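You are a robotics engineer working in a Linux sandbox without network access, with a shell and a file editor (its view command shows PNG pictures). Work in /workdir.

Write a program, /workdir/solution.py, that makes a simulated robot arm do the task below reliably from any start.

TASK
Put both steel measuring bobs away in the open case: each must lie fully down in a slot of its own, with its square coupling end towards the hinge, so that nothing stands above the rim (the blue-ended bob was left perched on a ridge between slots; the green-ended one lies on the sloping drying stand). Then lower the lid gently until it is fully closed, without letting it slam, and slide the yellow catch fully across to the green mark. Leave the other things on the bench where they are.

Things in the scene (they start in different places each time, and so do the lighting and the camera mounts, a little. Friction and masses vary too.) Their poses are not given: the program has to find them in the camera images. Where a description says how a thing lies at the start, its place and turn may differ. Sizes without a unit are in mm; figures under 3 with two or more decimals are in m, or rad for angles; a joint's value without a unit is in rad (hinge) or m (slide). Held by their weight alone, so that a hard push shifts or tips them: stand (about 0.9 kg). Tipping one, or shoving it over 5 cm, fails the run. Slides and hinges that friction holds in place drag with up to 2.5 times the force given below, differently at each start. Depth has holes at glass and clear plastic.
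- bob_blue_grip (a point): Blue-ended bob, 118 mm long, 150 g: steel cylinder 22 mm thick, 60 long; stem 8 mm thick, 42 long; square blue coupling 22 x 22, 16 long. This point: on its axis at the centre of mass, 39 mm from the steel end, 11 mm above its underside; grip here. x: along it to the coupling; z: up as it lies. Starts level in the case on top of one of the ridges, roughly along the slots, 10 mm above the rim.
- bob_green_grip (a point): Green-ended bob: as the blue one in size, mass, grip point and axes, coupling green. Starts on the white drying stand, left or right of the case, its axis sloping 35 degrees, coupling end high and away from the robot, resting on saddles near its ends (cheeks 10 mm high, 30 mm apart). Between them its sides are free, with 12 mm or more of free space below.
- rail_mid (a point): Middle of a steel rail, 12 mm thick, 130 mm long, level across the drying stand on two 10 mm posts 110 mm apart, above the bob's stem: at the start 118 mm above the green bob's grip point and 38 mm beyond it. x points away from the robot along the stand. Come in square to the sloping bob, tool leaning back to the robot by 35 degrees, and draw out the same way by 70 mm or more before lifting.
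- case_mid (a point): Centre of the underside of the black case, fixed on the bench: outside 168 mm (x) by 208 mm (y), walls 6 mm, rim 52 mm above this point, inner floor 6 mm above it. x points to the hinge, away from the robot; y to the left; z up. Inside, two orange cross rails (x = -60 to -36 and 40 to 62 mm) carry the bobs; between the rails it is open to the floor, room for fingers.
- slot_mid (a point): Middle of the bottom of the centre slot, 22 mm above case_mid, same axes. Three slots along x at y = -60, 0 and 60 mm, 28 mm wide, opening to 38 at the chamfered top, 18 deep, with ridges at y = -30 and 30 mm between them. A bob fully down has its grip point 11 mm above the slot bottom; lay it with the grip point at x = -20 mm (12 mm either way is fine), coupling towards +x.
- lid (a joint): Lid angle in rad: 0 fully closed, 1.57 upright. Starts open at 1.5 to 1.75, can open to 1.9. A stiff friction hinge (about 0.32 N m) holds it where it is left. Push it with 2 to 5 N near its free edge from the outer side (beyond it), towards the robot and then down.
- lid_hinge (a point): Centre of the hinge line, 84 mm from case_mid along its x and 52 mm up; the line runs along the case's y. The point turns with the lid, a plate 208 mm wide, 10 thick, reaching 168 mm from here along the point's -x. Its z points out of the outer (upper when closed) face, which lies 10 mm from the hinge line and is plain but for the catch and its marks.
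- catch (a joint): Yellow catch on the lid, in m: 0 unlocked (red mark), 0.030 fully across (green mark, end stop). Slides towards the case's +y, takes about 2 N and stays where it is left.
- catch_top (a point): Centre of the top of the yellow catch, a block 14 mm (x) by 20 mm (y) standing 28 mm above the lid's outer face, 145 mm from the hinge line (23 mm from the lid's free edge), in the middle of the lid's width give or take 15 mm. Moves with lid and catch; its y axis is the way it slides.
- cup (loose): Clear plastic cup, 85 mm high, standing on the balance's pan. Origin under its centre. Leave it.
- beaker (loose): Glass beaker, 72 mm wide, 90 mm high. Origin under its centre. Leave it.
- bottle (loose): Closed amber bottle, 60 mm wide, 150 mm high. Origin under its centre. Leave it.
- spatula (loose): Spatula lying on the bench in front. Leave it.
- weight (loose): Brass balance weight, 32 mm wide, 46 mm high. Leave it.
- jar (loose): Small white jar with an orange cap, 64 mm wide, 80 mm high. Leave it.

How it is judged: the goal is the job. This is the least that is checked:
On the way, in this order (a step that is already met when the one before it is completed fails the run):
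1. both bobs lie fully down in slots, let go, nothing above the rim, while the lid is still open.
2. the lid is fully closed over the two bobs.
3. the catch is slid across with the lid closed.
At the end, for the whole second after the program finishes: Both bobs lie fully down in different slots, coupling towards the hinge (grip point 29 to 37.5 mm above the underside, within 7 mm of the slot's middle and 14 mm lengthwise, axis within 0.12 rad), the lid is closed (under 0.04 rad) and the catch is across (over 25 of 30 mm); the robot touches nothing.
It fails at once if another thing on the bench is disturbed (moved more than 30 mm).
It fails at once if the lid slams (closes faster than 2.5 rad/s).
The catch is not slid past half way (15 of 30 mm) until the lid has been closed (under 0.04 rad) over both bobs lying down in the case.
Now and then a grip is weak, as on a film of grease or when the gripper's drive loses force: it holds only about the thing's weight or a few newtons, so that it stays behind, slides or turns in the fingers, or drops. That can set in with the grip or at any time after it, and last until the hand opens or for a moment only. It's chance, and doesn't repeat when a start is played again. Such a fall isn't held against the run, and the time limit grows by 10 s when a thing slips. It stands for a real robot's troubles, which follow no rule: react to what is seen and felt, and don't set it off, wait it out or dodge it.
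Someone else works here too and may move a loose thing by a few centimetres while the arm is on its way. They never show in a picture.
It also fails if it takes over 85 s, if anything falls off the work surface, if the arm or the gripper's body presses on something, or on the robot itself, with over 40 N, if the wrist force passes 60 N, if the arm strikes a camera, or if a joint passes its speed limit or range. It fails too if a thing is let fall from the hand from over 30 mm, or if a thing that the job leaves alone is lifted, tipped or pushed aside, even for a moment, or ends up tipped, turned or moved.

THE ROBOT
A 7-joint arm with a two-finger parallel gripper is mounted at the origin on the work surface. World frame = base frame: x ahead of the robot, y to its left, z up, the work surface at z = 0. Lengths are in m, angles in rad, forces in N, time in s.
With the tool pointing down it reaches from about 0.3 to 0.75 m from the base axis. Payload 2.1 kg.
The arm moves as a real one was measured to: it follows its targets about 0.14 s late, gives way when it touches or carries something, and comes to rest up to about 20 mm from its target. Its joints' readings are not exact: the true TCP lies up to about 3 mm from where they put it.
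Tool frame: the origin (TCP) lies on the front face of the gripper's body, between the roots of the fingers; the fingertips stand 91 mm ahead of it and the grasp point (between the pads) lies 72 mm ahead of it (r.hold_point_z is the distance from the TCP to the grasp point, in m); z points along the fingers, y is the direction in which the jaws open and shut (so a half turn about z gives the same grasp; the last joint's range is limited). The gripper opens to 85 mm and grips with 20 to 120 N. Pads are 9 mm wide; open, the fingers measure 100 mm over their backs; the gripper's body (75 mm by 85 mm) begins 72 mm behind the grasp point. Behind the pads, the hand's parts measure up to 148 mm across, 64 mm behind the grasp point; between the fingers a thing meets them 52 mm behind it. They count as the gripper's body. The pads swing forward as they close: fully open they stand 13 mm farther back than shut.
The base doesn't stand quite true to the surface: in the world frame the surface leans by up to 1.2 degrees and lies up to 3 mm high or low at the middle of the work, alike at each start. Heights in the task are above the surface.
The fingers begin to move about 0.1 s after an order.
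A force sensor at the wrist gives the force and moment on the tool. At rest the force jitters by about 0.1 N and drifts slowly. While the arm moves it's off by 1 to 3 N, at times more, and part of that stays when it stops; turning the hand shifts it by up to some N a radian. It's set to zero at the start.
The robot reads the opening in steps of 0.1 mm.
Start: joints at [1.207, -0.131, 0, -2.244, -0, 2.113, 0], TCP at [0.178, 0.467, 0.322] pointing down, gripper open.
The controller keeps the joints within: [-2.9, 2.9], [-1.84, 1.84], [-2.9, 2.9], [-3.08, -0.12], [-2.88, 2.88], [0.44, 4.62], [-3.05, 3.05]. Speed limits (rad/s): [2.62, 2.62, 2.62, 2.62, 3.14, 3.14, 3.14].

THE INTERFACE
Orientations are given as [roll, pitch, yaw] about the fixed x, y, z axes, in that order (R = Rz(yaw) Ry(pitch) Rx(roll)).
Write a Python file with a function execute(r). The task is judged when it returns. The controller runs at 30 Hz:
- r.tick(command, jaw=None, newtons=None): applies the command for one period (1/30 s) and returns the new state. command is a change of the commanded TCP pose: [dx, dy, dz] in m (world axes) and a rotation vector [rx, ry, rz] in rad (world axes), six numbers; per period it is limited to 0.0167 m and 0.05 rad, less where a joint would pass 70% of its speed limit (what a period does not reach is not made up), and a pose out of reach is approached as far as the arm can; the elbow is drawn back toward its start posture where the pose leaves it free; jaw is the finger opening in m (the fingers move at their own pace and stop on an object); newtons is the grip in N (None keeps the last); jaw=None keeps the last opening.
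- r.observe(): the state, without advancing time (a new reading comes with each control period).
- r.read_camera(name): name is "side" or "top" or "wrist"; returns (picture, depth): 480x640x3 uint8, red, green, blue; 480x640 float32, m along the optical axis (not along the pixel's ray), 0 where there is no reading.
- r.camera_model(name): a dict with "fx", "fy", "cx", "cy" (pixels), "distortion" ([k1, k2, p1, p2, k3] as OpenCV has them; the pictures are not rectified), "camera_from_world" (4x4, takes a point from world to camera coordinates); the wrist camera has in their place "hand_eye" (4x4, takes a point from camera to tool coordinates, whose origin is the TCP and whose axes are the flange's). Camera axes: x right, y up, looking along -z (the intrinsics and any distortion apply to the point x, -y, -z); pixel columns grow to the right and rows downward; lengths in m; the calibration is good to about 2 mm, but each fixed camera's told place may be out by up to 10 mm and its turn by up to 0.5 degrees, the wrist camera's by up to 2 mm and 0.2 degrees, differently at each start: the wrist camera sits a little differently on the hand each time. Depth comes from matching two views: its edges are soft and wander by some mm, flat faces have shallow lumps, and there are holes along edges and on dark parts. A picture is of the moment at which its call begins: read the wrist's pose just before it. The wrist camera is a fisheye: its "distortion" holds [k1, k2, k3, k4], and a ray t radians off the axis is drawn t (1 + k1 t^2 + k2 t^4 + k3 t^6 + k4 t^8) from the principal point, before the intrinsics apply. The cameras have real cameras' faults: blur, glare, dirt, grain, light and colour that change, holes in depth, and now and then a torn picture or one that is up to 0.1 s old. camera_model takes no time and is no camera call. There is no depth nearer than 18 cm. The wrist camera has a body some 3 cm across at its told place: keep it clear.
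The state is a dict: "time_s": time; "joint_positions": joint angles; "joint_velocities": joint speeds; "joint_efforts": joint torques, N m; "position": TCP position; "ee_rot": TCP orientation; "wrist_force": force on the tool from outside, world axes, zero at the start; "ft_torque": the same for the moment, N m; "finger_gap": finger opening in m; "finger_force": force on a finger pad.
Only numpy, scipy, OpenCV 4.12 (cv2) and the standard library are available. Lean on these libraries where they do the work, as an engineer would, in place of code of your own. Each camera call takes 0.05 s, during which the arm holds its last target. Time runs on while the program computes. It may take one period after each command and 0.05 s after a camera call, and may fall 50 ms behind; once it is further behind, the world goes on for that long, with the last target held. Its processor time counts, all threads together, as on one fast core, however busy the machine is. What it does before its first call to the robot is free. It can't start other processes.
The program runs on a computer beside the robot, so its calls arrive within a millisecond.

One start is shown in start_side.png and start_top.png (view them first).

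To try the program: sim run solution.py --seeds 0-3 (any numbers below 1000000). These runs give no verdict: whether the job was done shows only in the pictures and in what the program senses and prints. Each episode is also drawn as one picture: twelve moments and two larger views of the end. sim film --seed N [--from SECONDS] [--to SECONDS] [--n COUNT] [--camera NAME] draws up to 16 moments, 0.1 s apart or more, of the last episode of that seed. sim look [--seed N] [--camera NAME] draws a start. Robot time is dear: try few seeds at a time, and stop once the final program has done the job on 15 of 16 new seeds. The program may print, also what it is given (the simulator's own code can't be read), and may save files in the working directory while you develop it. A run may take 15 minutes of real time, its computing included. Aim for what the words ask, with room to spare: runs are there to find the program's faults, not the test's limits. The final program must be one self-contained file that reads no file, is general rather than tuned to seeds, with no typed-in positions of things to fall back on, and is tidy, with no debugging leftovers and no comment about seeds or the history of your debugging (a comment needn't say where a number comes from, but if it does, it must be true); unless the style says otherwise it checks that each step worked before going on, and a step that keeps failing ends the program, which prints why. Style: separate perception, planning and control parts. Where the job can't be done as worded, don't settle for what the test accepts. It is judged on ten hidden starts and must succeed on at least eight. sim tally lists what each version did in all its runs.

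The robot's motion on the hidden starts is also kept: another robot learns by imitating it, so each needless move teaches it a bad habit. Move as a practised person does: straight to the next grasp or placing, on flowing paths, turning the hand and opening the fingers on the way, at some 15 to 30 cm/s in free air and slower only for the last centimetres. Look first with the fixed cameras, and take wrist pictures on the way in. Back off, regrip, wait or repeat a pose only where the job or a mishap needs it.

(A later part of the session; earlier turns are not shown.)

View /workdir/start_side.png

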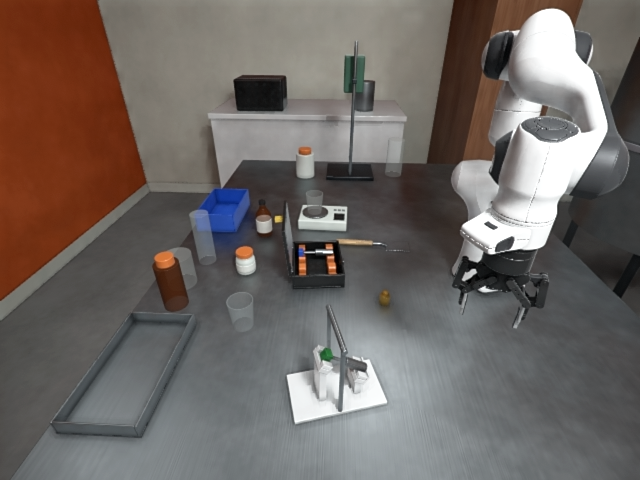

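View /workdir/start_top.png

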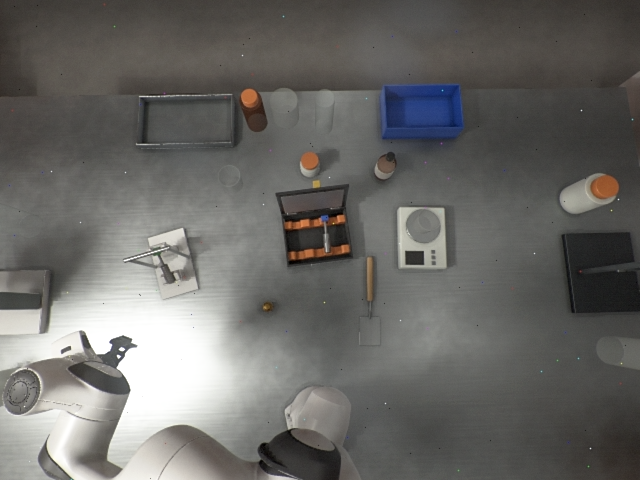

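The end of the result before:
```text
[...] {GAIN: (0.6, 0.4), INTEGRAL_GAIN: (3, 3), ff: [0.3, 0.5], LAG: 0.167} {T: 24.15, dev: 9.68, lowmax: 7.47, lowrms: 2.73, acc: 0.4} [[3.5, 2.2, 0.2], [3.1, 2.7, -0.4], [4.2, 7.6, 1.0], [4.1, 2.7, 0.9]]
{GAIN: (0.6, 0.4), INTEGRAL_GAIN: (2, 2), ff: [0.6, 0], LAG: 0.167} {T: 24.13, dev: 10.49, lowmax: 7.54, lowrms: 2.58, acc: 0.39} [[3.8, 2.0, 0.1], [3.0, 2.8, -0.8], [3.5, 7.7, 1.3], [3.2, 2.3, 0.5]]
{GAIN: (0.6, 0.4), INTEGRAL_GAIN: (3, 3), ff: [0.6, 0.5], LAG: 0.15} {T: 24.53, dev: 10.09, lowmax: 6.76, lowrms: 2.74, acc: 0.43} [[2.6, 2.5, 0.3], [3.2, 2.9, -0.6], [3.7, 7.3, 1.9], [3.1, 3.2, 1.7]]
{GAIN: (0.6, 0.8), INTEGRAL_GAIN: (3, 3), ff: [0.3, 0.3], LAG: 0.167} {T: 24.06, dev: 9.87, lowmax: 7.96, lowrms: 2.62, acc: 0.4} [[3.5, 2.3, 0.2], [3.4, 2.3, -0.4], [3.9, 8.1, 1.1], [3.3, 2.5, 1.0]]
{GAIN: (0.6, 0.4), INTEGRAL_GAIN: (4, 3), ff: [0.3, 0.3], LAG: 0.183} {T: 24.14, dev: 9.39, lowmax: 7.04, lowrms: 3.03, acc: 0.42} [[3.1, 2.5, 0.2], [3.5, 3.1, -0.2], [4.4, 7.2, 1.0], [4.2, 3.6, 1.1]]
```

```bash
cd /workdir; cat > e7.py <<'E'
from ed import edit
edit(
(('    GAIN = np.array','    INTEGRAL_LIMIT'),'''    GAIN = np.array([0.6, 0.6, 0.6, 0.4, 0.4, 0.4])
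    INTEGRAL_GAIN = 2.7
'''),
(('    EXTRA_LAG = ','\n    def __init__(self, robot, bench'),''),
('which a PI loop with friction feed-forward makes','which a PI loop makes'),
('''        forward = jacobian(joints)
        backward = np.linalg.pinv(forward)
''','''        backward = np.linalg.pinv(jacobian(joints))
'''),
('target, earlier, due = (self.world_from_bench @ frame(*self.reference[i]) for i in (-1, -3, -1 - late))','target, due = (self.world_from_bench @ frame(*self.reference[i]) for i in (-1, -1 - late))'),
(('        rates = backward @','        wanted = '),''),
('self.integral + drag)','self.integral)'),
('view.depth[strip][order] < 0.2','view.depth[strip][order] < 0.185'),
('''                slide = scene.slide_in_hand(view, arm.pose @ inverse(offset))
''','''                slide = scene.slide_in_hand(view, arm.pose @ inverse(offset)) if arm.pose[2, 3] > 0.1 else None
'''),
(('        if not self.dropped():\n            arm.tare()','        if self.dropped():\n            self.report'),'''
        def lower(legs, newtons):
            arm.follow(legs + [Leg(above(-0.003), CREEP)],
                       lambda: self.dropped() or arm.force[2] > newtons or height() < 0.0005, look, settle=0.002)

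        def height():
            return arm.pose[2, 3] - above(0)()[2, 3]

        arm.tare()
        lower([Leg(above(0.008), 0.05)], 6)
        if not self.dropped() and height() > 0.004:
            self.report(f"the {colour} bob touched down early; easing it in")
            arm.set_fingers(0.0, LIGHT_GRIP)
            lower([], 14)
'''),
('''        def above(height):
            def goal():
                slide''','''        def above(lift):
            def goal():
                slide'''),('frame(shift, 0, height)','frame(shift, 0, lift)'),
('self.pressed(9), look, settle=0.002','self.pressed(9), look, settle=0.0025'),
(('    def push_catch','    def check_shut'),'''    def push_catch(self, start):
        """Push the catch with the side of the shut fingers until it meets its end stop."""
        arm, case = self.arm, self.scene.case.pose
        end = CATCH_SHUT_Y - CATCH_HALF_WIDTH - FINGER_THICKNESS

        def at_stop():
            near_end = inward(case, arm.pose[:3, 3])[1] > end - 0.003
            return -arm.force @ case[:3, 1] > (7 if near_end else 14)

        legs = [Leg(self.planner.at_lid(0, CATCH_RADIUS, 0.012, y), speed)
                for y, speed in ((start + 0.004, SLOW), (end - 0.004, SLOW), (end + 0.012, CREEP))]
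        arm.follow(legs, at_stop, settle=0.002)

'''),
('for newtons in (11, 20):','for newtons in (10, 18):'),
('-0.008, y), CREEP)','-0.012, y), CREEP)'),
)
edit(("    if 'ff' in par: S.Arm.FRICTION=F0*par['ff'][0]; S.Arm.EXTRA_LAG=E0*par['ff'][1]\n",""),("F0=S.Arm.FRICTION.copy(); E0=S.Arm.EXTRA_LAG.copy()\n",""),fn='off.py')
edit(("F=R.F,","F=[(n,s,cv2.imencode('.jpg',a,[1,96])[1],cv2.imencode('.png',b)[1]) for n,s,a,b in R.F[:130]],"),("a.integral.copy())","a.integral.copy(),c)"),fn='rec.txt')
E
python e7.py; cat solution.py rec.txt > dev.py; time sim run dev.py --seeds 2-5
```

```text
seed 2: ran (27.12 s, 0.25 s of it while the program computed)
  peaks (forces smoothed over 0.04 s; joint_speed as a share of its limit): {'wrist_N': 17.83, 'joint_speed': 0.43}
  printed:
      9.1 s  the blue bob lies in its slot
     18.2 s  the green bob lies in its slot
     22.7 s  the lid is down
     25.6 s  done: lid at 0.006 rad, catch 32 mm across
    data/run_19928626.pkl case [ 0.537 -0.111  0.003 -0.18 ] stand [ 0.574  0.244  0.002 -0.263]
seed 3: ran (25.52 s, 0.29 s of it while the program computed)
  peaks (forces smoothed over 0.04 s; joint_speed as a share of its limit): {'wrist_N': 20.27, 'joint_speed': 0.44}
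  printed:
      7.9 s  the blue bob lies in its slot
     17.0 s  the green bob lies in its slot
     21.2 s  the lid is down
     24.0 s  done: lid at 0.004 rad, catch 32 mm across
    data/run_19930156.pkl case [0.513 0.078 0.    0.037] stand [ 0.542 -0.324 -0.001 -0.005]
seed 4: ran (25.52 s, 0.27 s of it while the program computed)
  peaks (forces smoothed over 0.04 s; joint_speed as a share of its limit): {'wrist_N': 17.44, 'joint_speed': 0.49}
  printed:
      7.5 s  the blue bob lies in its slot
     16.7 s  the green bob lies in its slot
     21.1 s  the lid is down
     24.0 s  done: lid at 0.007 rad, catch 32 mm across
    data/run_19930643.pkl case [ 0.511  0.076  0.002 -0.181] stand [0.486 0.4   0.001 0.348]
seed 5: ran (26.37 s, 0.45 s of it while the program computed)
  peaks (forces smoothed over 0.04 s; joint_speed as a share of its limit): {'wrist_N': 21.74, 'joint_speed': 0.55}
  printed:
      8.2 s  the blue bob lies in its slot
     17.7 s  the green bob lies in its slot
     22.1 s  the lid is down
     24.8 s  done: lid at 0.006 rad, catch 34 mm across
    data/run_19928567.pkl case [ 0.454  0.007  0.002 -0.095] stand [ 0.34  -0.416  0.003 -0.117]
seed 2 drawn, picture: /workdir/pics/film_20_2.png
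seed 3 drawn, picture: /workdir/pics/film_20_3.png
seed 4 drawn, picture: /workdir/pics/film_20_4.png
seed 5 drawn, picture: /workdir/pics/film_20_5.png
4 run

real	1m3.285s
user	0m0.029s
sys	0m0.015s
```

```bash
cd /workdir; python show.py data/run_19928567.pkl; cp a.png b.png; python show.py data/run_19928626.pkl
```

View /workdir/a.png

View /workdir/b.png

View /workdir/pics/film_20_5.png

```text
(2.74, 'blue', [-0.0141, 0.0325, 0.0507, -0.0222, -0.0111], False)
(2.96, 'blue', [-0.0141, 0.0326, 0.0506, -0.0167, -0.0092], True)
(3.27, 'blue', [-0.0142, 0.0325, 0.0507, -0.0222, -0.0143], True)
(3.49, 'blue', [-0.0142, 0.0325, 0.0507, -0.0185, -0.0119], True)
(8.14, 'blue', [-0.0206, 0.0008, 0.0327, -0.0115, -0.008], False)
(10.06, 'green', [-0.073, -0.4307, 0.085, -0.0183, -0.6175], False)
(10.28, 'green', [-0.0705, -0.4312, 0.0872, -0.0231, -0.6169], True)
(10.49, 'green', [-0.0708, -0.4317, 0.0869, -0.0211, -0.6184], True)
(10.71, 'green', [-0.0717, -0.4319, 0.0863, -0.0206, -0.6148], True)
(11.06, 'green', [-0.0724, -0.4319, 0.0858, -0.0162, -0.6182], True)
(11.28, 'green', [-0.0725, -0.432, 0.0857, -0.0185, -0.615], True)
(13.44, 'slide', np.float64(-0.0005386412755468278))
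(13.66, 'slide', np.float64(-0.000532234725536887))
(13.88, 'slide', np.float64(-0.0022186352218655295))
(14.09, 'slide', np.float64(-0.0005322347255369633))
(14.31, 'slide', np.float64(-0.0005322347255369286))
(14.53, 'slide', np.float64(-0.0005322347255369911))
(14.74, 'slide', np.float64(-0.0005322347255369009))
(14.96, 'slide', np.float64(-0.0005322347255369356))
(15.18, 'slide', np.float64(-0.013839440835578122))
(15.39, 'slide', np.float64(-0.0005322347255369564))
(15.61, 'slide', None)
(17.62, 'green', [-0.0204, -0.0596, 0.033, 0.0011, -0.0104], False)
(3.23, 'blue', [-0.018, -0.0325, 0.0508, 0.0791, -0.0073], False)
(3.44, 'blue', [-0.0181, -0.0322, 0.0509, 0.0799, -0.0098], True)
(3.66, 'blue', [-0.0181, -0.0322, 0.0508, 0.0695, -0.01], True)
(3.88, 'blue', [-0.0181, -0.0322, 0.0509, 0.0748, -0.008], True)
(4.09, 'blue', [-0.0181, -0.0323, 0.0509, 0.0754, -0.0131], True)
(8.97, 'blue', [-0.0219, 0.0006, 0.0327, -0.0035, -0.0061], False)
(10.72, 'green', [-0.0246, 0.3566, 0.0843, -0.0917, -0.6075], False)
(10.94, 'green', [-0.0252, 0.3566, 0.0839, -0.0907, -0.6041], True)
(11.16, 'green', [-0.0255, 0.3567, 0.0837, -0.085, -0.6092], True)
(11.51, 'green', [-0.0262, 0.3563, 0.0838, -0.0838, -0.6107], True)
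(11.72, 'green', [-0.0268, 0.356, 0.0834, -0.0869, -0.6088], True)
(13.93, 'slide', np.float64(-0.00305835433528652))
(14.14, 'slide', np.float64(-0.0030583543352864576))
(14.36, 'slide', np.float64(-0.003058354335286506))
(14.57, 'slide', np.float64(-0.003058354335286499))
(14.79, 'slide', np.float64(-0.003058354335286541))
(15.01, 'slide', np.float64(-0.00305835433528643))
(15.22, 'slide', np.float64(-0.0030583543352865755))
(15.44, 'slide', np.float64(-0.0030583543352864853))
(15.66, 'slide', np.float64(-0.0030948286600855565))
(18.09, 'green', [-0.0208, 0.0616, 0.0329, 0.0018, -0.0086], False)
```

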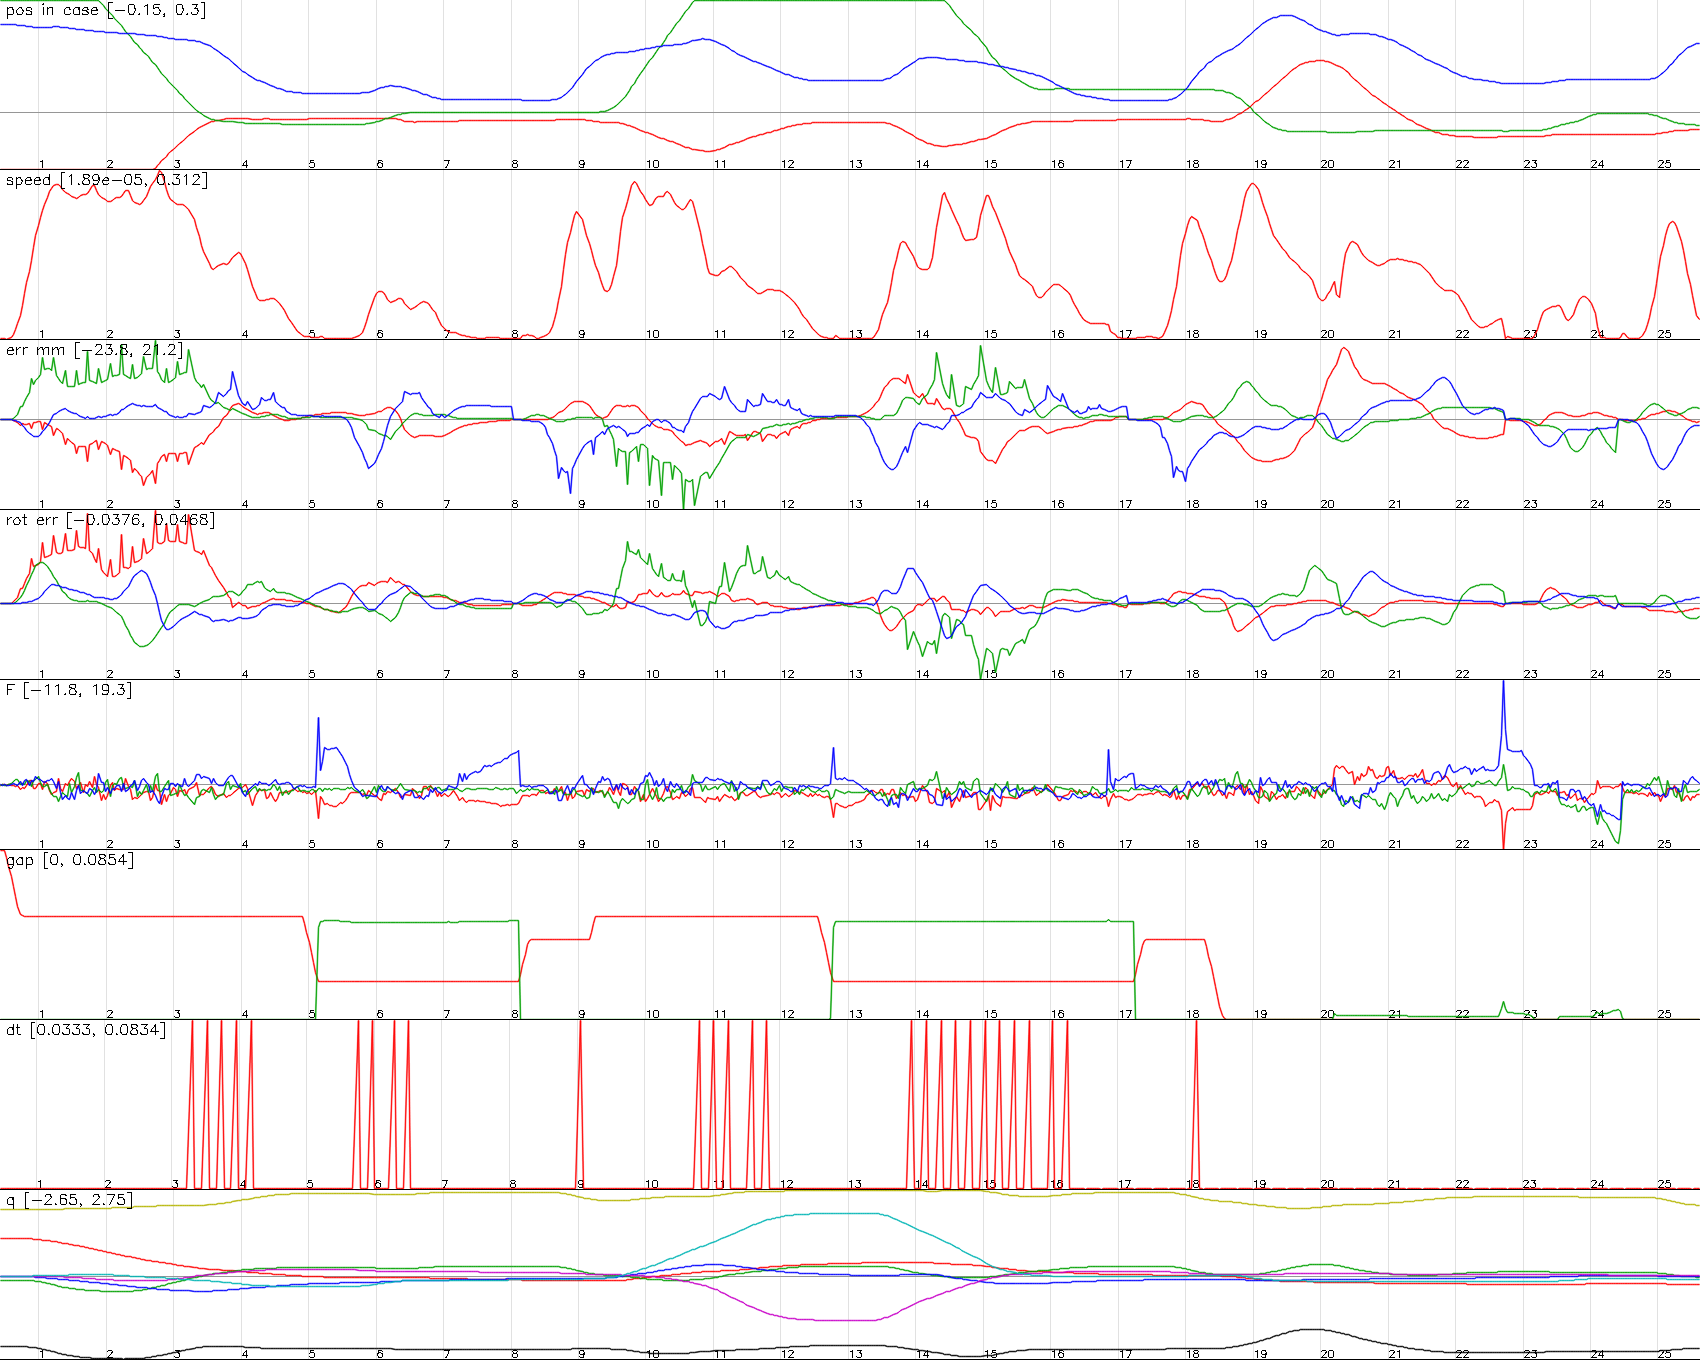

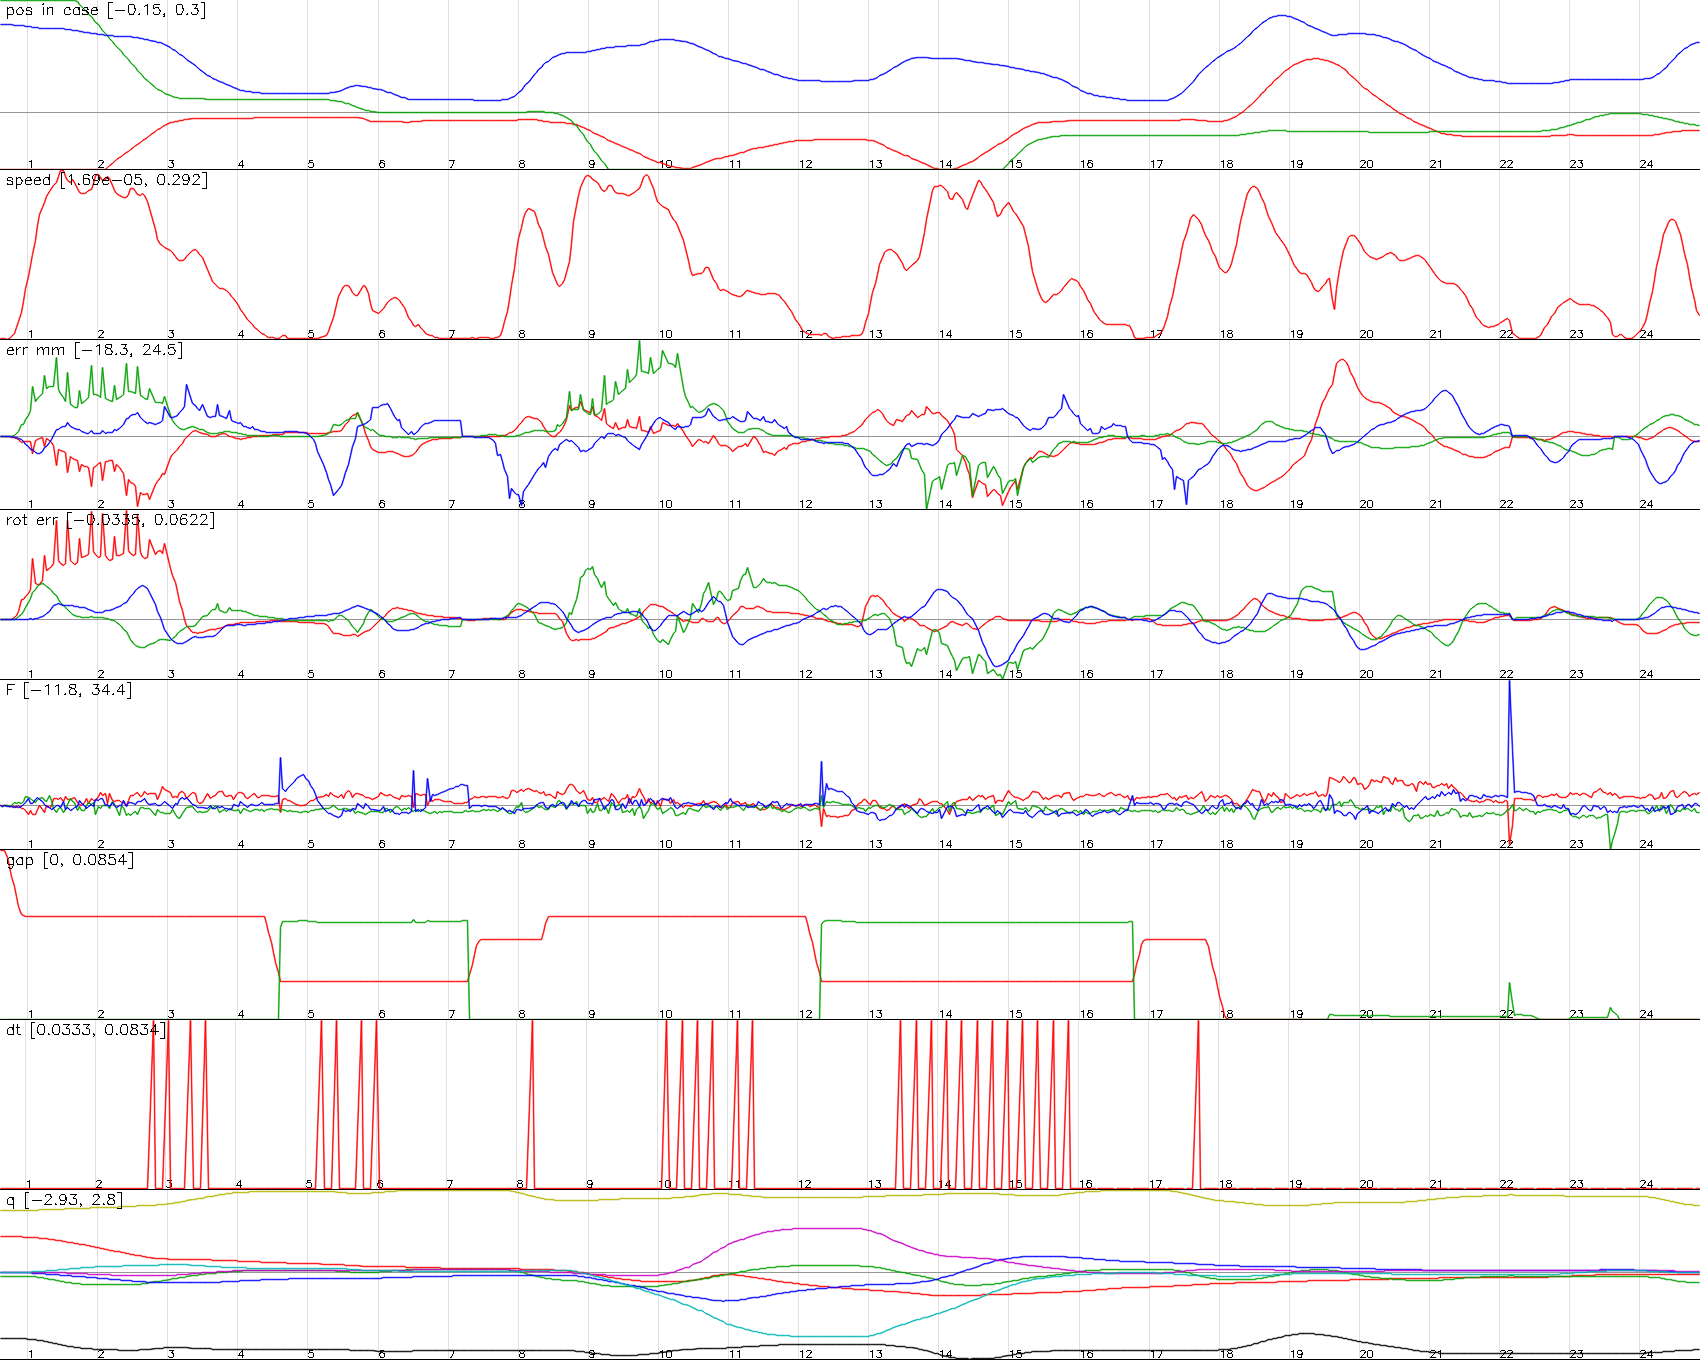

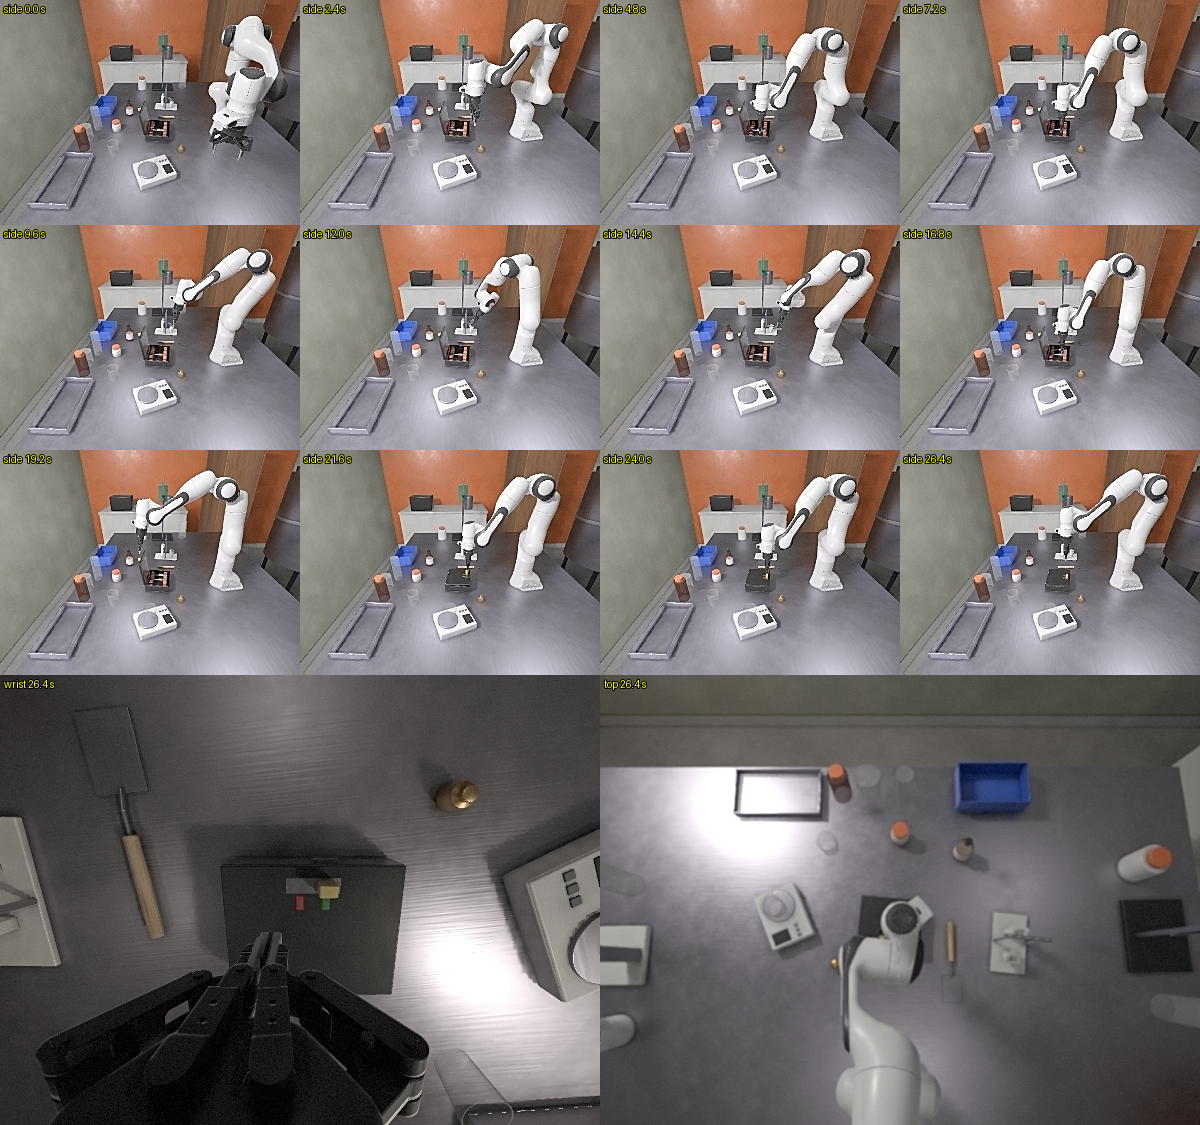

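```bash
cd /workdir; python - <<'E'
import pickle
d=pickle.load(open('data/run_19254111.pkl','rb'))
for l in d['L']:
    if 11.15<l[0]['time_s']<11.9: print(round(l[0]['time_s'],2),round(l[0]['finger_gap'],4),round(l[0]['finger_force'],1),l[0]['wrist_force'].round(1),l[1][:3].round(4))
E
cat > e8.py <<'E'
from ed import edit
edit(
# perception
('''    local = inward(pose, points)
    gaps = BOB(local)
    steel =''','''    local = inward(pose, points)
    gaps = BOB(local)
    steel ='''),
('''    points = thinned(around(points, guess, 0.15), 0.002)
    if len(points) < 25:
        return None
    pose = best_match(BOB, sample(thinned(points, 0.004), 250), guess @ search, 0.006)[0]
    points = sample(points[BOB(inward(pose, points)) < 0.012], 800)
''','''    nearby = thinned(around(points, guess, 0.15), 0.002)
    if len(nearby) < 25:
        return None
    pose = best_match(BOB, sample(thinned(nearby, 0.004), 250), guess @ search, 0.006)[0]
    points = sample(nearby[BOB(inward(pose, nearby)) < 0.012], 800)
'''),
('''    return pose if filled.sum() >= 7 and matched.sum() > 0.6 * steel.sum() else None
''','''    if filled.sum() < 7 or matched.sum() < 0.6 * steel.sum():
        return None
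    turned = without_roll(pose @ frame(STEEL_END + SHOULDER, yaw=np.pi))
    ahead, behind = (((BOB(local) < 0.004) & (local[:, 0] > SHOULDER + 0.01)).sum()
                     for local in (inward(pose, nearby), inward(turned, nearby)))
    return turned if behind > 3 * ahead + 30 else pose
'''),
('''        self.pose, self.steady, self.recent = pose, False, deque(maxlen=2)

    def add(self, pose):
''','''        self.pose, self.steady, self.recent, self.misses = pose, False, deque(maxlen=2), 0

    def miss(self):
        self.misses += 1
        self.steady &= self.misses < 2

    def add(self, pose):
        self.misses = 0
'''),
(('    def track_bob(self, colour):','    def slide_in_hand'),'''    def track_bobs(self, *colours):
        """Refine bobs from a new wrist picture. Gives each one's pose in the case's frame, or None."""
        view = self.wrist.view()
        points, place = cloud(view), self.bobs[colours[0]].pose
        case = self.track_case(points) if distance(place, self.case.pose) < 0.2 else None
        stand = self.track_stand(points) if distance(place, self.stand.pose) < 0.2 else None
        found = []
        for colour in colours:
            bob = self.bobs[colour]
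            for guess in [bob.pose] + ([] if stand is None else [stand @ BOB_ON_STAND]):
                pose = fit_bob(self.loose_points(view, guess, case, stand), guess, view.noise)
                if pose is not None:
                    break
            else:
                pose = self.search_bob(view, colour, case, stand)
            if pose is None:
                bob.miss()
                found.append(None)
            else:
                bob.add(pose)
                found.append(inverse(self.case.pose if case is None else case) @ pose)
        return found

'''),
('LAST_LOOK = 0.045 ','LAST_LOOK = 0.04  '),
# control
(('    def follow(self, legs','    def wait(self'),'''    def follow(self, legs, stop=None, abandon=None, look=None, settle=None, limit=15):
        """Run down the legs, calling look() every few periods. Returns False if cut short: halted
        when stop() is true or the force passes `limit`, coasting when abandon() is true. Without
        `settle` it returns while the hand is on its way, so that the next move blends in; with
        it, once the hand is that near the end."""
        self.legs = deque(legs)
        waited = 0
        while self.legs or (settle and waited < 45 and (waited < 15 or distance(self.pose, self.aim) > settle)):
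            waited += not self.legs
            looking = look is not None and self.time > self.next_look
            self.step(0.025 if looking else 0.0)
            if (stop and stop()) or np.linalg.norm(self.force) > limit:
                self.halt()
                return False
            if abandon and abandon():
                self.legs.clear()
                return False
            if looking:
                self.next_look = self.time + 0.17
                look()
        return True

'''),
('        self.jaw = self.newtons = None\n','        self.jaw = self.newtons = None\n        self.next_look = 0.0\n'),
(('    def grip(self, newtons):','# ====='),'''    def grip(self, newtons):
        """Shut the fingers until they press or come to rest."""
        self.set_fingers(0.0, newtons)
        opening, gaps = self.gap, deque(maxlen=3)

        def at_rest():
            gaps.append(self.gap)
            return self.gap < opening - 0.003 and len(gaps) == 3 and np.ptp(gaps) < 0.0004

        self.wait(at_rest, 1.5)

    def release(self, gap):
        """Open the fingers to at least this gap, and hold still until they are on their way."""
        opened = min(self.gap + 0.004, gap - 0.002)
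        self.set_fingers(max(gap, self.jaw))
        self.wait(lambda: self.gap > opened, 1.0)


'''),
(('GRIP_FORCE, LIGHT_GRIP','def execute'),'''GRIP_FORCE, LIGHT_GRIP = 50, 20
TRIES = 6


class Mishap(Exception):
    """A try at stowing a bob has gone wrong, and can be made again."""


class Job:
    def __init__(self, robot):
        self.scene = Scene(robot)
        self.planner = Planner(self.scene)
        self.arm = Arm(robot, self.scene.bench_from_world)

    def report(self, message):
        print(f"{self.arm.time:5.1f} s  {message}")

    def run(self):
        self.survey()
        self.stow_bobs()
        self.shut_case()

    def survey(self):
        for tries_left in (2, 1, 0):
            try:
                self.scene.survey(self.arm.pose)
                return
            except Failure:
                if not tries_left:
                    raise

    # ---- the bobs

    def stow_bobs(self):
        tries = dict.fromkeys(self.scene.bobs, 0)
        stowed = []
        while len(stowed) < len(tries):
            colour = next(name for name in tries if name not in stowed)
            tries[colour] += 1
            if tries[colour] > TRIES:
                raise Failure(f"the {colour} bob is not in a slot after {TRIES} tries")
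            try:
                grasp = self.reach_for(colour)
                self.pick_up(colour, grasp)
                self.lay_down(colour, grasp)
                stowed = self.check_seated(colour, stowed)
            except Mishap as mishap:
                self.report(f"{colour} bob: {mishap}")
                self.relocate(colour)

    def dropped(self):
        return self.arm.gap < 0.004

    def reach_for(self, colour):
        """Bring the open fingers around a bob, steering by wrist pictures. Returns the grasp."""
        arm, bob = self.arm, self.scene.bobs[colour]
        grasp = self.planner.grasp(colour)
        bob.steady = False

        def above(height):
            return lambda: straightened(within_twist(bob.pose @ grasp_offset(grasp)) @ frame(z=height),
                                        3 * max(0, height - 0.03))

        def look():
            x, y, z = inward(arm.pose, bob.pose[:3, 3])
            if LAST_LOOK < -z < 0.26 and np.hypot(x, y) < 0.1:
                self.scene.track_bobs(colour)

        arm.set_fingers(grasp.gap)
        legs = [Leg(above(LAST_LOOK + 0.01), BRISK, 0.1)]
        if np.abs(difference(above(0.1)(), arm.aim) / ([0.04] * 3 + [0.4] * 3)).max() > 1:
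            hover = above(HOVER)
            legs[:0] = self.planner.detour(arm.aim, hover(), hand_spheres(grasp.gap)) + [Leg(hover, FAST, BRISK)]
        if not arm.follow(legs, look=look):
            raise Mishap("the hand met something on the way to it")
        if not arm.wait(lambda: bob.steady, 1.5, look):
            raise Mishap("it is not seen where it should be")

        grasp, expected = self.planner.grasp(colour, grasp), bob.pose
        arm.set_fingers(grasp.gap)
        if np.abs(difference(above(LAST_LOOK + 0.01)(), arm.aim) / ([0.008] * 3 + [0.1] * 3)).max() > 1:
            arm.follow([Leg(above(LAST_LOOK + 0.01), 0.1, SLOW)], look=look)
        arm.tare()
        if not arm.follow([Leg(above(0.015), 0.1, SLOW), Leg(above(0), 0.05)], look=look, settle=0.0025,
                          stop=lambda: distance(bob.pose, expected) > 0.01, limit=9):
            raise Mishap("it has moved, or the fingers met something beside it")
        return grasp

    def pick_up(self, colour, grasp):
        """Grip the bob and draw it clear of what it lies on."""
        arm, scene, bob = self.arm, self.scene, self.scene.bobs[colour].pose
        arm.grip(GRIP_FORCE)
        if abs(arm.gap - 2 * BOB_RADIUS) > 0.005:
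            raise Mishap("the fingers missed it")
        square = arm.aim @ frame(pitch=grasp.lean)
        if distance(bob, scene.stand.pose @ BOB_ON_STAND) < 0.03:
            lifts = [square @ frame(0.002, 0, 0.018), square @ frame(-0.008, 0, 0.09, pitch=0.2)]
        elif CASE.covers(inward(scene.case.pose, bob[:3, 3])):
            lifts = [frame(z=0.01) @ square, frame(z=max(0.025, 0.077 - square[2, 3])) @ square]
        else:
            lifts = [square @ frame(z=0.012), square @ frame(z=0.09)]
        legs = [Leg(lift @ frame(pitch=-grasp.lean), speed) for lift, speed in zip(lifts, (SLOW, BRISK))]
        if not arm.follow(legs, abandon=self.dropped, limit=25):
            raise Mishap("it slipped out of the fingers" if self.dropped() else "it is caught on something")

    def lay_down(self, colour, grasp):
        """Carry the held bob to a free slot, lower it until it rests, and let go."""
        arm, scene = self.arm, self.scene
        slot, offset = self.planner.slot(colour), grasp_offset(grasp._replace(roll=0))
        spheres = np.vstack([hand_spheres(2 * BOB_RADIUS), bob_spheres(inverse(offset))])
        slides = deque([0.0] * 3, maxlen=3)

        def above(lift):
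            def goal():
                slide = np.median(slides)
                shift = np.clip(-slide, -0.015, 0.015) if abs(slide) > 0.004 else 0.0
                return scene.case.pose @ seat(slot) @ frame(shift, 0, lift) @ offset
            return goal

        def to_go():
            return arm.pose[:3, 3] - above(0)()[:3, 3]

        def look():
            view = scene.wrist.view()
            slide = scene.slide_in_hand(view, arm.pose @ inverse(offset)) if arm.pose[2, 3] > 0.1 else None
            if slide is not None:
                slides.append(slide)
            if np.linalg.norm(to_go()) < 0.16:
                scene.track_case(cloud(view))

        def move(legs, **guards):
            arrived = arm.follow(legs, abandon=self.dropped, **guards)
            if self.dropped():
                raise Mishap("it slipped out of the fingers")
            return arrived

        def rests():
            return to_go()[2] < (0.003 if arm.force[2] > 2 else 0.001)

        short = distance(arm.aim, above(0)()) < 0.1
        entry, rising = above(0.04 if short else 0.075), []
        for _ in range(3):
            start = rising[0].goal if rising else arm.aim
            legs = rising + self.planner.detour(start, entry(), spheres)
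            legs += [Leg(entry, 0.1 if short else FAST, SLOW), Leg(above(0.022), 0.1, SLOW)]
            if move(legs, look=look) or np.hypot(*to_go()[:2]) < 0.012:
                break
            self.report(f"{colour} bob: it brushed something; carrying it higher")
            entry, rising = above(0.13), [Leg(frame(z=0.05) @ arm.aim, 0.1)]
        else:
            raise Failure(f"the way to the slot is blocked for the {colour} bob")

        arm.tare()
        move([Leg(above(0.008), 0.05), Leg(above(-0.003), CREEP)], stop=rests, limit=7, settle=0.002)
        if to_go()[2] > 0.004:
            self.report(f"{colour} bob: it touched down early; easing it in")
            arm.set_fingers(0.0, LIGHT_GRIP)
            move([Leg(above(-0.003), CREEP)], stop=rests, limit=15, settle=0.002)
        arm.release(RELEASE_GAP)
        scene.bobs[colour] = Estimate(scene.case.pose @ seat(slot))

    def check_seated(self, colour, stowed):
        """Rise from the bob just let go and look at it, and at those stowed before, on the way.
        Returns the colours of the bobs that lie properly."""
        arm, start = self.arm, self.arm.aim
        verdicts = {name: [] for name in [colour] + stowed}

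        def decided():
            return all(any(seen) or len(seen) >= 3 for seen in verdicts.values())

        def look():
            if distance(arm.pose, start) > LAST_LOOK and not decided():
                for seen, in_case in zip(verdicts.values(), self.scene.track_bobs(*verdicts)):
                    seen.append(None if in_case is None else seated_slot(in_case) is not None)

        arm.follow([Leg(start @ frame(z=0.02), BRISK), Leg(start @ frame(z=0.125), 0.2)], look=look, limit=25)
        arm.wait(decided, 1.5, look)
        if not any(verdicts[colour]):
            raise Mishap("it does not lie properly in its slot")
        self.report(f"{colour} bob: it lies in its slot")
        return [name for name, seen in verdicts.items() if any(seen) or False not in seen]

    def relocate(self, colour):
        """After a mishap, back off no farther than it takes to find the bob again."""
        arm, scene = self.arm, self.scene
        arm.release(RELEASE_GAP)
        scene.bobs[colour] = Estimate(scene.bobs[colour].pose)

        def back_off(gap):
            rise = gap + inward(arm.aim, scene.bobs[colour].pose[:3, 3])[2]
            arm.follow([Leg(arm.aim @ frame(z=max(0, rise)), 0.2)], settle=0.015, limit=30)

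        if distance(arm.aim, scene.bobs[colour].pose) < 0.15:
            back_off(0.11)
            if any(scene.track_bobs(colour)[0] is not None for _ in range(2)):
                return
        arm.follow([Leg(arm.aim @ frame(z=np.clip(0.22 - arm.aim[2, 3], 0, 0.15)), 0.2)], settle=0.015)
        if scene.find_bob(colour):
            return
        x, y = arm.aim[:2, 3] * 0.34 / np.hypot(*arm.aim[:2, 3])
        aside = frame(x, y, 0.3, np.arctan2(y, x), -0.2)
        legs = self.planner.detour(arm.aim, aside, hand_spheres(RELEASE_GAP)) + [Leg(aside, FAST)]
        arm.follow(legs, settle=0.015)
        if not scene.find_bob(colour):
            raise Failure(f"the {colour} bob cannot be found")

    # ---- the lid and the catch

    def shut_case(self):
        arm, planner = self.arm, self.planner
        beside = CATCH_OPEN_Y - 0.035
        arm.set_fingers(0.0, GRIP_FORCE)
        legs = planner.behind_lid(beside)
        if not arm.follow(planner.detour(arm.aim, legs[0].goal, hand_spheres(0)) + legs):
            raise Failure("the hand met something on the way to the lid")
        arm.tare()
        if not arm.follow(planner.lid_sweep(beside), limit=25):
            raise Failure("the lid is jammed")
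        for tries_left in (2, 1, 0):
            self.press_lid(beside)
            self.push_catch(beside)
            if self.check_shut():
                return
            if tries_left:
                arm.follow([Leg(planner.at_lid(0, CATCH_RADIUS, 0.015, beside), BRISK, CREEP)])
                arm.tare()
        raise Failure("the lid and the catch are not seen fully shut")

    def press_lid(self, y):
        """Push the lid down until it stops, and make sure that it has stopped on the rim."""
        arm = self.arm
        for newtons in (10, 18):
            arm.follow([Leg(self.planner.at_lid(0, CATCH_RADIUS, -0.012, y), CREEP)],
                       stop=lambda: arm.force[2] > newtons, settle=0.002, limit=25)
            standing = inward(self.planner.at_lid(0, CATCH_RADIUS, 0, y), arm.pose[:3, 3])[2]
            if standing < 0.0035:
                self.report("the lid is down")
                return
        raise Failure(f"the lid stops {1000 * standing:.0f} mm short of the rim")

    def push_catch(self, start):
        """Push the catch with the side of the shut fingers until it meets its end stop."""
        arm, case = self.arm, self.scene.case.pose
        end = CATCH_SHUT_Y - CATCH_HALF_WIDTH - FINGER_THICKNESS

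        def at_stop():
            return inward(case, arm.pose[:3, 3])[1] > end - 0.003 and -arm.force @ case[:3, 1] > 7

        legs = [Leg(self.planner.at_lid(0, CATCH_RADIUS, 0.012, y), speed)
                for y, speed in ((start + 0.004, SLOW), (end - 0.004, SLOW), (end + 0.012, CREEP))]
        arm.follow(legs, stop=at_stop, settle=0.002, limit=20)

    def check_shut(self):
        """Draw the hand away and look at the lid and the catch."""
        arm, start = self.arm, self.arm.aim
        arm.follow([Leg(start @ frame(0, -0.012, 0.012), 0.1), Leg(start @ frame(0.015, -0.035, 0.1), 0.2)],
                   settle=0.004, limit=30)
        for _ in range(3):
            angle, catch = self.scene.inspect_lid()
            if angle is not None and catch is not None and angle < 0.035 and catch > CATCH_SHUT_Y - 0.003:
                self.report(f"done: lid at {angle:.3f} rad, catch {1000 * (catch - CATCH_OPEN_Y):.0f} mm across")
                return True
        self.report("the lid or the catch is not seen fully shut")
        return False


'''))
edit((("    tb=Scene.track_bob","    sh=Scene"),'''    tb=Scene.track_bobs
    def spy(self,*cs):
        t=r.observe()['time_s']; ps=tb(self,*cs)
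        for c,p in zip(cs,ps): log.append((round(t,2),c,None if p is None else coordinates(p)[:5].round(4).tolist(),self.bobs[c].steady))
        return ps
    Scene.track_bobs=spy
    fb=Scene.find_bob
    def spy3(self,c):
        p=fb(self,c); print('   find',c,p,coordinates(inverse(self.case.pose)@self.bobs[c].pose)[:5].round(3)); return p
    Scene.find_bob=spy3
    gr=Planner.grasp
    def spy4(self,c,*a):
        g=gr(self,c,*a)
        if g!=GRASPS[0]: print('   grasp',tuple(g),coordinates(inverse(self.scene.case.pose)@self.scene.bobs[c].pose)[:5].round(3))
        return g
    Planner.grasp=spy4
'''),("B=sc.bench_from_world","B=sc.bench_from_world,lid=sc.lid"),("R.F[:130]","R.F[-130:]"),("reference[-10]","reference[-11]"),fn='rec.txt')
edit(("    def track_bob(s,c): s.view(); s.bobs[c].add(s.bobs[c].pose); return S.inverse(s.case.pose)@s.bobs[c].pose","    def track_bobs(s,*cs): s.view(); [s.bobs[c].add(s.bobs[c].pose) for c in cs]; return [S.inverse(s.case.pose)@s.bobs[c].pose for c in cs]"),fn='off.py')
E
python e8.py; OMP_NUM_THREADS=1 python off.py all
cat > hook.txt <<'E'
_st=dict(n=0,held=False,t0=None,done=0)
def HOOK(s,jaw,newtons):
    st=s.r.observe(); t=st['time_s']; held=st['finger_force']>15 and .018<st['finger_gap']<.026
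    if 'when' not in _st:
        _st['when']=PLAN[int(np.random.default_rng().integers(len(PLAN)))]; w=_st['when']; _st['when']=(w[0],np.random.default_rng().uniform(w[1],w[2]),w[3]); print('inject',_st['when'])
    if held and not _st['held'] and not _st['done']: _st['n']+=1; _st['t0']=t
    _st['held']=held; n,dt,gap=_st['when']
    if _st['n']==n and dt<t-_st['t0']<dt+.35: _st['done']=1; return gap,newtons
    return jaw,newtons
E
cat > mk.py <<'E'
import sys
r=open('rec.txt').read()
if len(sys.argv)>1: r=r.replace('#HOOK','PLAN='+sys.argv[1]+'\n'+open('hook.txt').read())
open('dev.py','w').write(open('solution.py').read()+r)
E
python mk.py "[(2,.6,1.3,.026),(2,1.3,2.2,.026),(2,2.2,3.0,.026)]"; sim run dev.py --seeds 6-9
```

```text
11.16 0.0336 0.0 [ 0.  -1.6 -0.1] [ 0.5431 -0.3231  0.0814]
11.19 0.0286 0.0 [ 0.2 -1.1  0.1] [ 0.5433 -0.3231  0.0816]
11.22 0.0236 0.0 [-0.1 -1.4  0.3] [ 0.5434 -0.323   0.0817]
11.26 0.0192 46.9 [-3.2  0.2  5.1] [ 0.5436 -0.323   0.0819]
11.29 0.0191 49.4 [-0.4 -1.4 -1.7] [ 0.5436 -0.3232  0.082 ]
11.32 0.0191 49.4 [-0.  -1.5 -1.8] [ 0.5436 -0.3235  0.0823]
11.36 0.0191 49.4 [ 0.1 -1.2 -1.1] [ 0.5435 -0.3237  0.0824]
11.39 0.0191 49.4 [-0.2 -1.6 -1.4] [ 0.5435 -0.324   0.0825]
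11.43 0.0191 49.4 [-0.2 -1.5 -1.5] [ 0.5434 -0.3242  0.0826]
11.46 0.0191 49.3 [-0.3 -1.6 -1.5] [ 0.5434 -0.3243  0.0826]
11.49 0.0191 49.3 [ 0.  -1.5 -1.3] [ 0.5433 -0.3244  0.0827]
11.53 0.0208 14.9 [ 0.3 -1.5 -1.1] [ 0.5433 -0.3245  0.0827]
11.56 0.0208 13.9 [ 0.7 -1.7 -0.8] [ 0.5433 -0.3244  0.0827]
11.59 0.021 10.8 [ 0.5 -1.8 -0.9] [ 0.5432 -0.3243  0.0827]
11.62 0.021 10.8 [ 0.9 -1.4 -1.2] [ 0.5432 -0.324   0.0827]
11.66 0.021 10.7 [ 1.  -1.9 -1. ] [ 0.543  -0.3236  0.0827]
11.69 0.021 10.6 [ 0.9 -1.2 -1.5] [ 0.5427 -0.3231  0.0829]
11.72 0.021 10.4 [ 0.7 -1.1 -1.7] [ 0.5423 -0.3227  0.0834]
11.76 0.021 10.2 [ 1.  -1.5 -2. ] [ 0.5418 -0.3224  0.0844]
11.79 0.0185 55.8 [-0.4 -1.2 -2.5] [ 0.5411 -0.3222  0.0859]
11.82 0.0185 54.3 [ 0.5 -1.3 -3. ] [ 0.5402 -0.3221  0.0879]
11.86 0.0185 54.3 [ 1.  -0.9 -3.1] [ 0.539  -0.322   0.0903]
11.89 0.0185 54.3 [ 2.  -1.1 -1.8] [ 0.5375 -0.322   0.0932]
0 {'T': 24.3, 'dev': 8.8, 'lowmax': 8.2, 'lowrms': 2.1} [-0.27 -0.54 -0.54 -2.85 -1.34  2.11 -0.15] [ 1.21  0.27  0.59 -2.09  0.15  2.78  2.15] []
1 {'T': 23.0, 'dev': 9.0, 'lowmax': 7.2, 'lowrms': 2.2} [ 0.12 -0.28 -0.32 -2.61 -1.78  2.11  0.  ] [ 1.21  0.34  0.2  -1.98  0.06  2.98  2.  ] []
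2 {'T': 23.1, 'dev': 11.5, 'lowmax': 8.7, 'lowrms': 2.4} [-0.45 -0.3  -0.49 -2.63 -0.08  2.11 -1.96] [ 1.21  0.35  0.18 -1.94  1.53  2.78  0.19] []
3 {'T': 24.4, 'dev': 11.7, 'lowmax': 9.0, 'lowrms': 2.5} [-0.39 -0.53 -1.7  -2.97 -0.12  2.11 -1.87] [ 1.21  0.42  0.21 -1.62  0.76  2.99  0.08] []
4 {'T': 23.8, 'dev': 10.0, 'lowmax': 10.0, 'lowrms': 2.4} [-0.26 -0.42 -0.45 -2.59 -1.4   2.11 -0.13] [ 1.21  0.39  0.25 -1.67  0.15  2.72  1.99] []
5 {'T': 24.5, 'dev': 13.1, 'lowmax': 11.8, 'lowrms': 2.5} [-0.94 -0.67 -0.38 -2.94 -1.01  2.11 -0.03] [ 1.21  0.4   1.68 -1.65  0.13  3.49  1.64] []
6 {'T': 24.2, 'dev': 9.6, 'lowmax': 7.2, 'lowrms': 2.5} [-0.45 -0.53 -1.85 -2.9  -0.2   2.11 -1.9 ] [ 1.21  0.11  0.21 -2.09  1.02  3.05  0.3 ] []
7 {'T': 23.9, 'dev': 12.9, 'lowmax': 8.5, 'lowrms': 2.3} [-0.12 -0.36 -0.41 -2.8  -1.41  2.11 -0.08] [ 1.21  0.38  0.54 -1.69  0.15  2.71  2.2 ] []
8 {'T': 22.8, 'dev': 12.5, 'lowmax': 8.0, 'lowrms': 2.3} [ 0.2  -0.21 -0.31 -2.59 -1.58  2.11  0.  ] [ 1.21  0.38  0.31 -1.68  0.1   2.77  2.08] []
9 {'T': 24.1, 'dev': 10.8, 'lowmax': 9.3, 'lowrms': 2.2} [-0.02 -0.28 -0.39 -2.66 -1.32  2.1  -0.21] [ 1.21  0.52  0.35 -1.46  0.16  2.73  2.08] []
10 {'T': 22.8, 'dev': 13.2, 'lowmax': 7.4, 'lowrms': 2.4} [-0.04 -0.3  -0.38 -2.64 -1.59  2.11  0.  ] [ 1.21  0.39  0.25 -1.8   0.13  2.79  2.07] []
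11 {'T': 24.9, 'dev': 13.6, 'lowmax': 8.3, 'lowrms': 2.3} [-0.2  -0.35 -0.44 -2.84 -1.62  2.05 -0.13] [ 1.21  0.6   0.57 -1.34  0.18  2.78  2.18] []
seed 6: ran (32.45 s, 0.53 s of it while the program computed)
  peaks (forces smoothed over 0.04 s; joint_speed as a share of its limit): {'wrist_N': 16.2, 'joint_speed': 0.52}
  printed:
    inject (2, 0.797070389655789, 0.026)
      7.6 s  blue bob: it lies in its slot
     13.1 s  green bob: it slipped out of the fingers
       grasp (0.008, 0.008, 0.04, 0, 0.052) [-0.224  0.296  0.072  0.165 -0.865]
       grasp (0.008, 0.008, 0.04, 0, 0.052) [-0.277  0.28   0.031  0.265 -0.643]
     23.2 s  green bob: it lies in its slot
     27.9 s  the lid is down
     30.8 s  done: lid at 0.005 rad, catch 31 mm across
    data/run_20185095.pkl case [ 0.561  0.024  0.    -0.053] stand [0.383 0.335 0.    0.26 ]
seed 7: ran (31.62 s, 0.58 s of it while the program computed)
  peaks (forces smoothed over 0.04 s; joint_speed as a share of its limit): {'wrist_N': 14.73, 'joint_speed': 0.48}
  printed:
    inject (2, 2.583550838223245, 0.026)
      8.1 s  blue bob: it lies in its slot
     15.4 s  green bob: it slipped out of the fingers
       find green True [-0.037  0.061  0.033  0.168  0.204]
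       grasp (0.016, 0, 0.35, 0, 0.036) [-0.037  0.061  0.033  0.168  0.204]
       grasp (0.016, 0, 0.35, 0, 0.036) [-0.038  0.06   0.033  0.17   0.203]
     22.5 s  green bob: it lies in its slot
     27.1 s  the lid is down
     30.1 s  done: lid at 0.005 rad, catch 32 mm across
    data/run_20184587.pkl case [ 0.578 -0.049  0.002 -0.118] stand [ 0.437  0.325 -0.    -0.2  ]
seed 8: ran (30.55 s, 0.6 s of it while the program computed)
  peaks (forces smoothed over 0.04 s; joint_speed as a share of its limit): {'wrist_N': 18.77, 'joint_speed': 0.4}
  printed:
    inject (2, 2.0007020887895037, 0.026)
      7.4 s  blue bob: it lies in its slot
     13.8 s  green bob: it slipped out of the fingers
       find green True [-0.06   0.134  0.011  0.456 -0.012]
       grasp (0.008, 0.008, 0.04, 0, 0.036) [-0.06   0.134  0.011  0.456 -0.012]
       grasp (0.008, 0.008, 0.04, 0, 0.036) [-0.061  0.133  0.011  0.451 -0.012]
     21.5 s  green bob: it lies in its slot
     26.0 s  the lid is down
     28.9 s  done: lid at 0.007 rad, catch 31 mm across
    data/run_20180529.pkl case [0.551 0.149 0.002 0.126] stand [0.413 0.43  0.002 0.247]
seed 9: ran (31.21 s, 0.41 s of it while the program computed)
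  peaks (forces smoothed over 0.04 s; joint_speed as a share of its limit): {'wrist_N': 16.91, 'joint_speed': 0.47}
  printed:
    inject (2, 2.8701427422387344, 0.026)
      7.8 s  blue bob: it lies in its slot
     15.4 s  green bob: it slipped out of the fingers
       find green True [-0.021  0.057  0.031 -0.024 -0.001]
     22.3 s  green bob: it lies in its slot
     26.8 s  the lid is down
     29.6 s  done: lid at 0.007 rad, catch 32 mm across
    data/run_20179578.pkl case [0.58  0.005 0.002 0.124] stand [ 0.448  0.384 -0.    -0.116]
seed 6 drawn, picture: /workdir/pics/film_24_6.png
seed 7 drawn, picture: /workdir/pics/film_24_7.png
seed 8 drawn, picture: /workdir/pics/film_24_8.png
seed 9 drawn, picture: /workdir/pics/film_24_9.png
4 run
```

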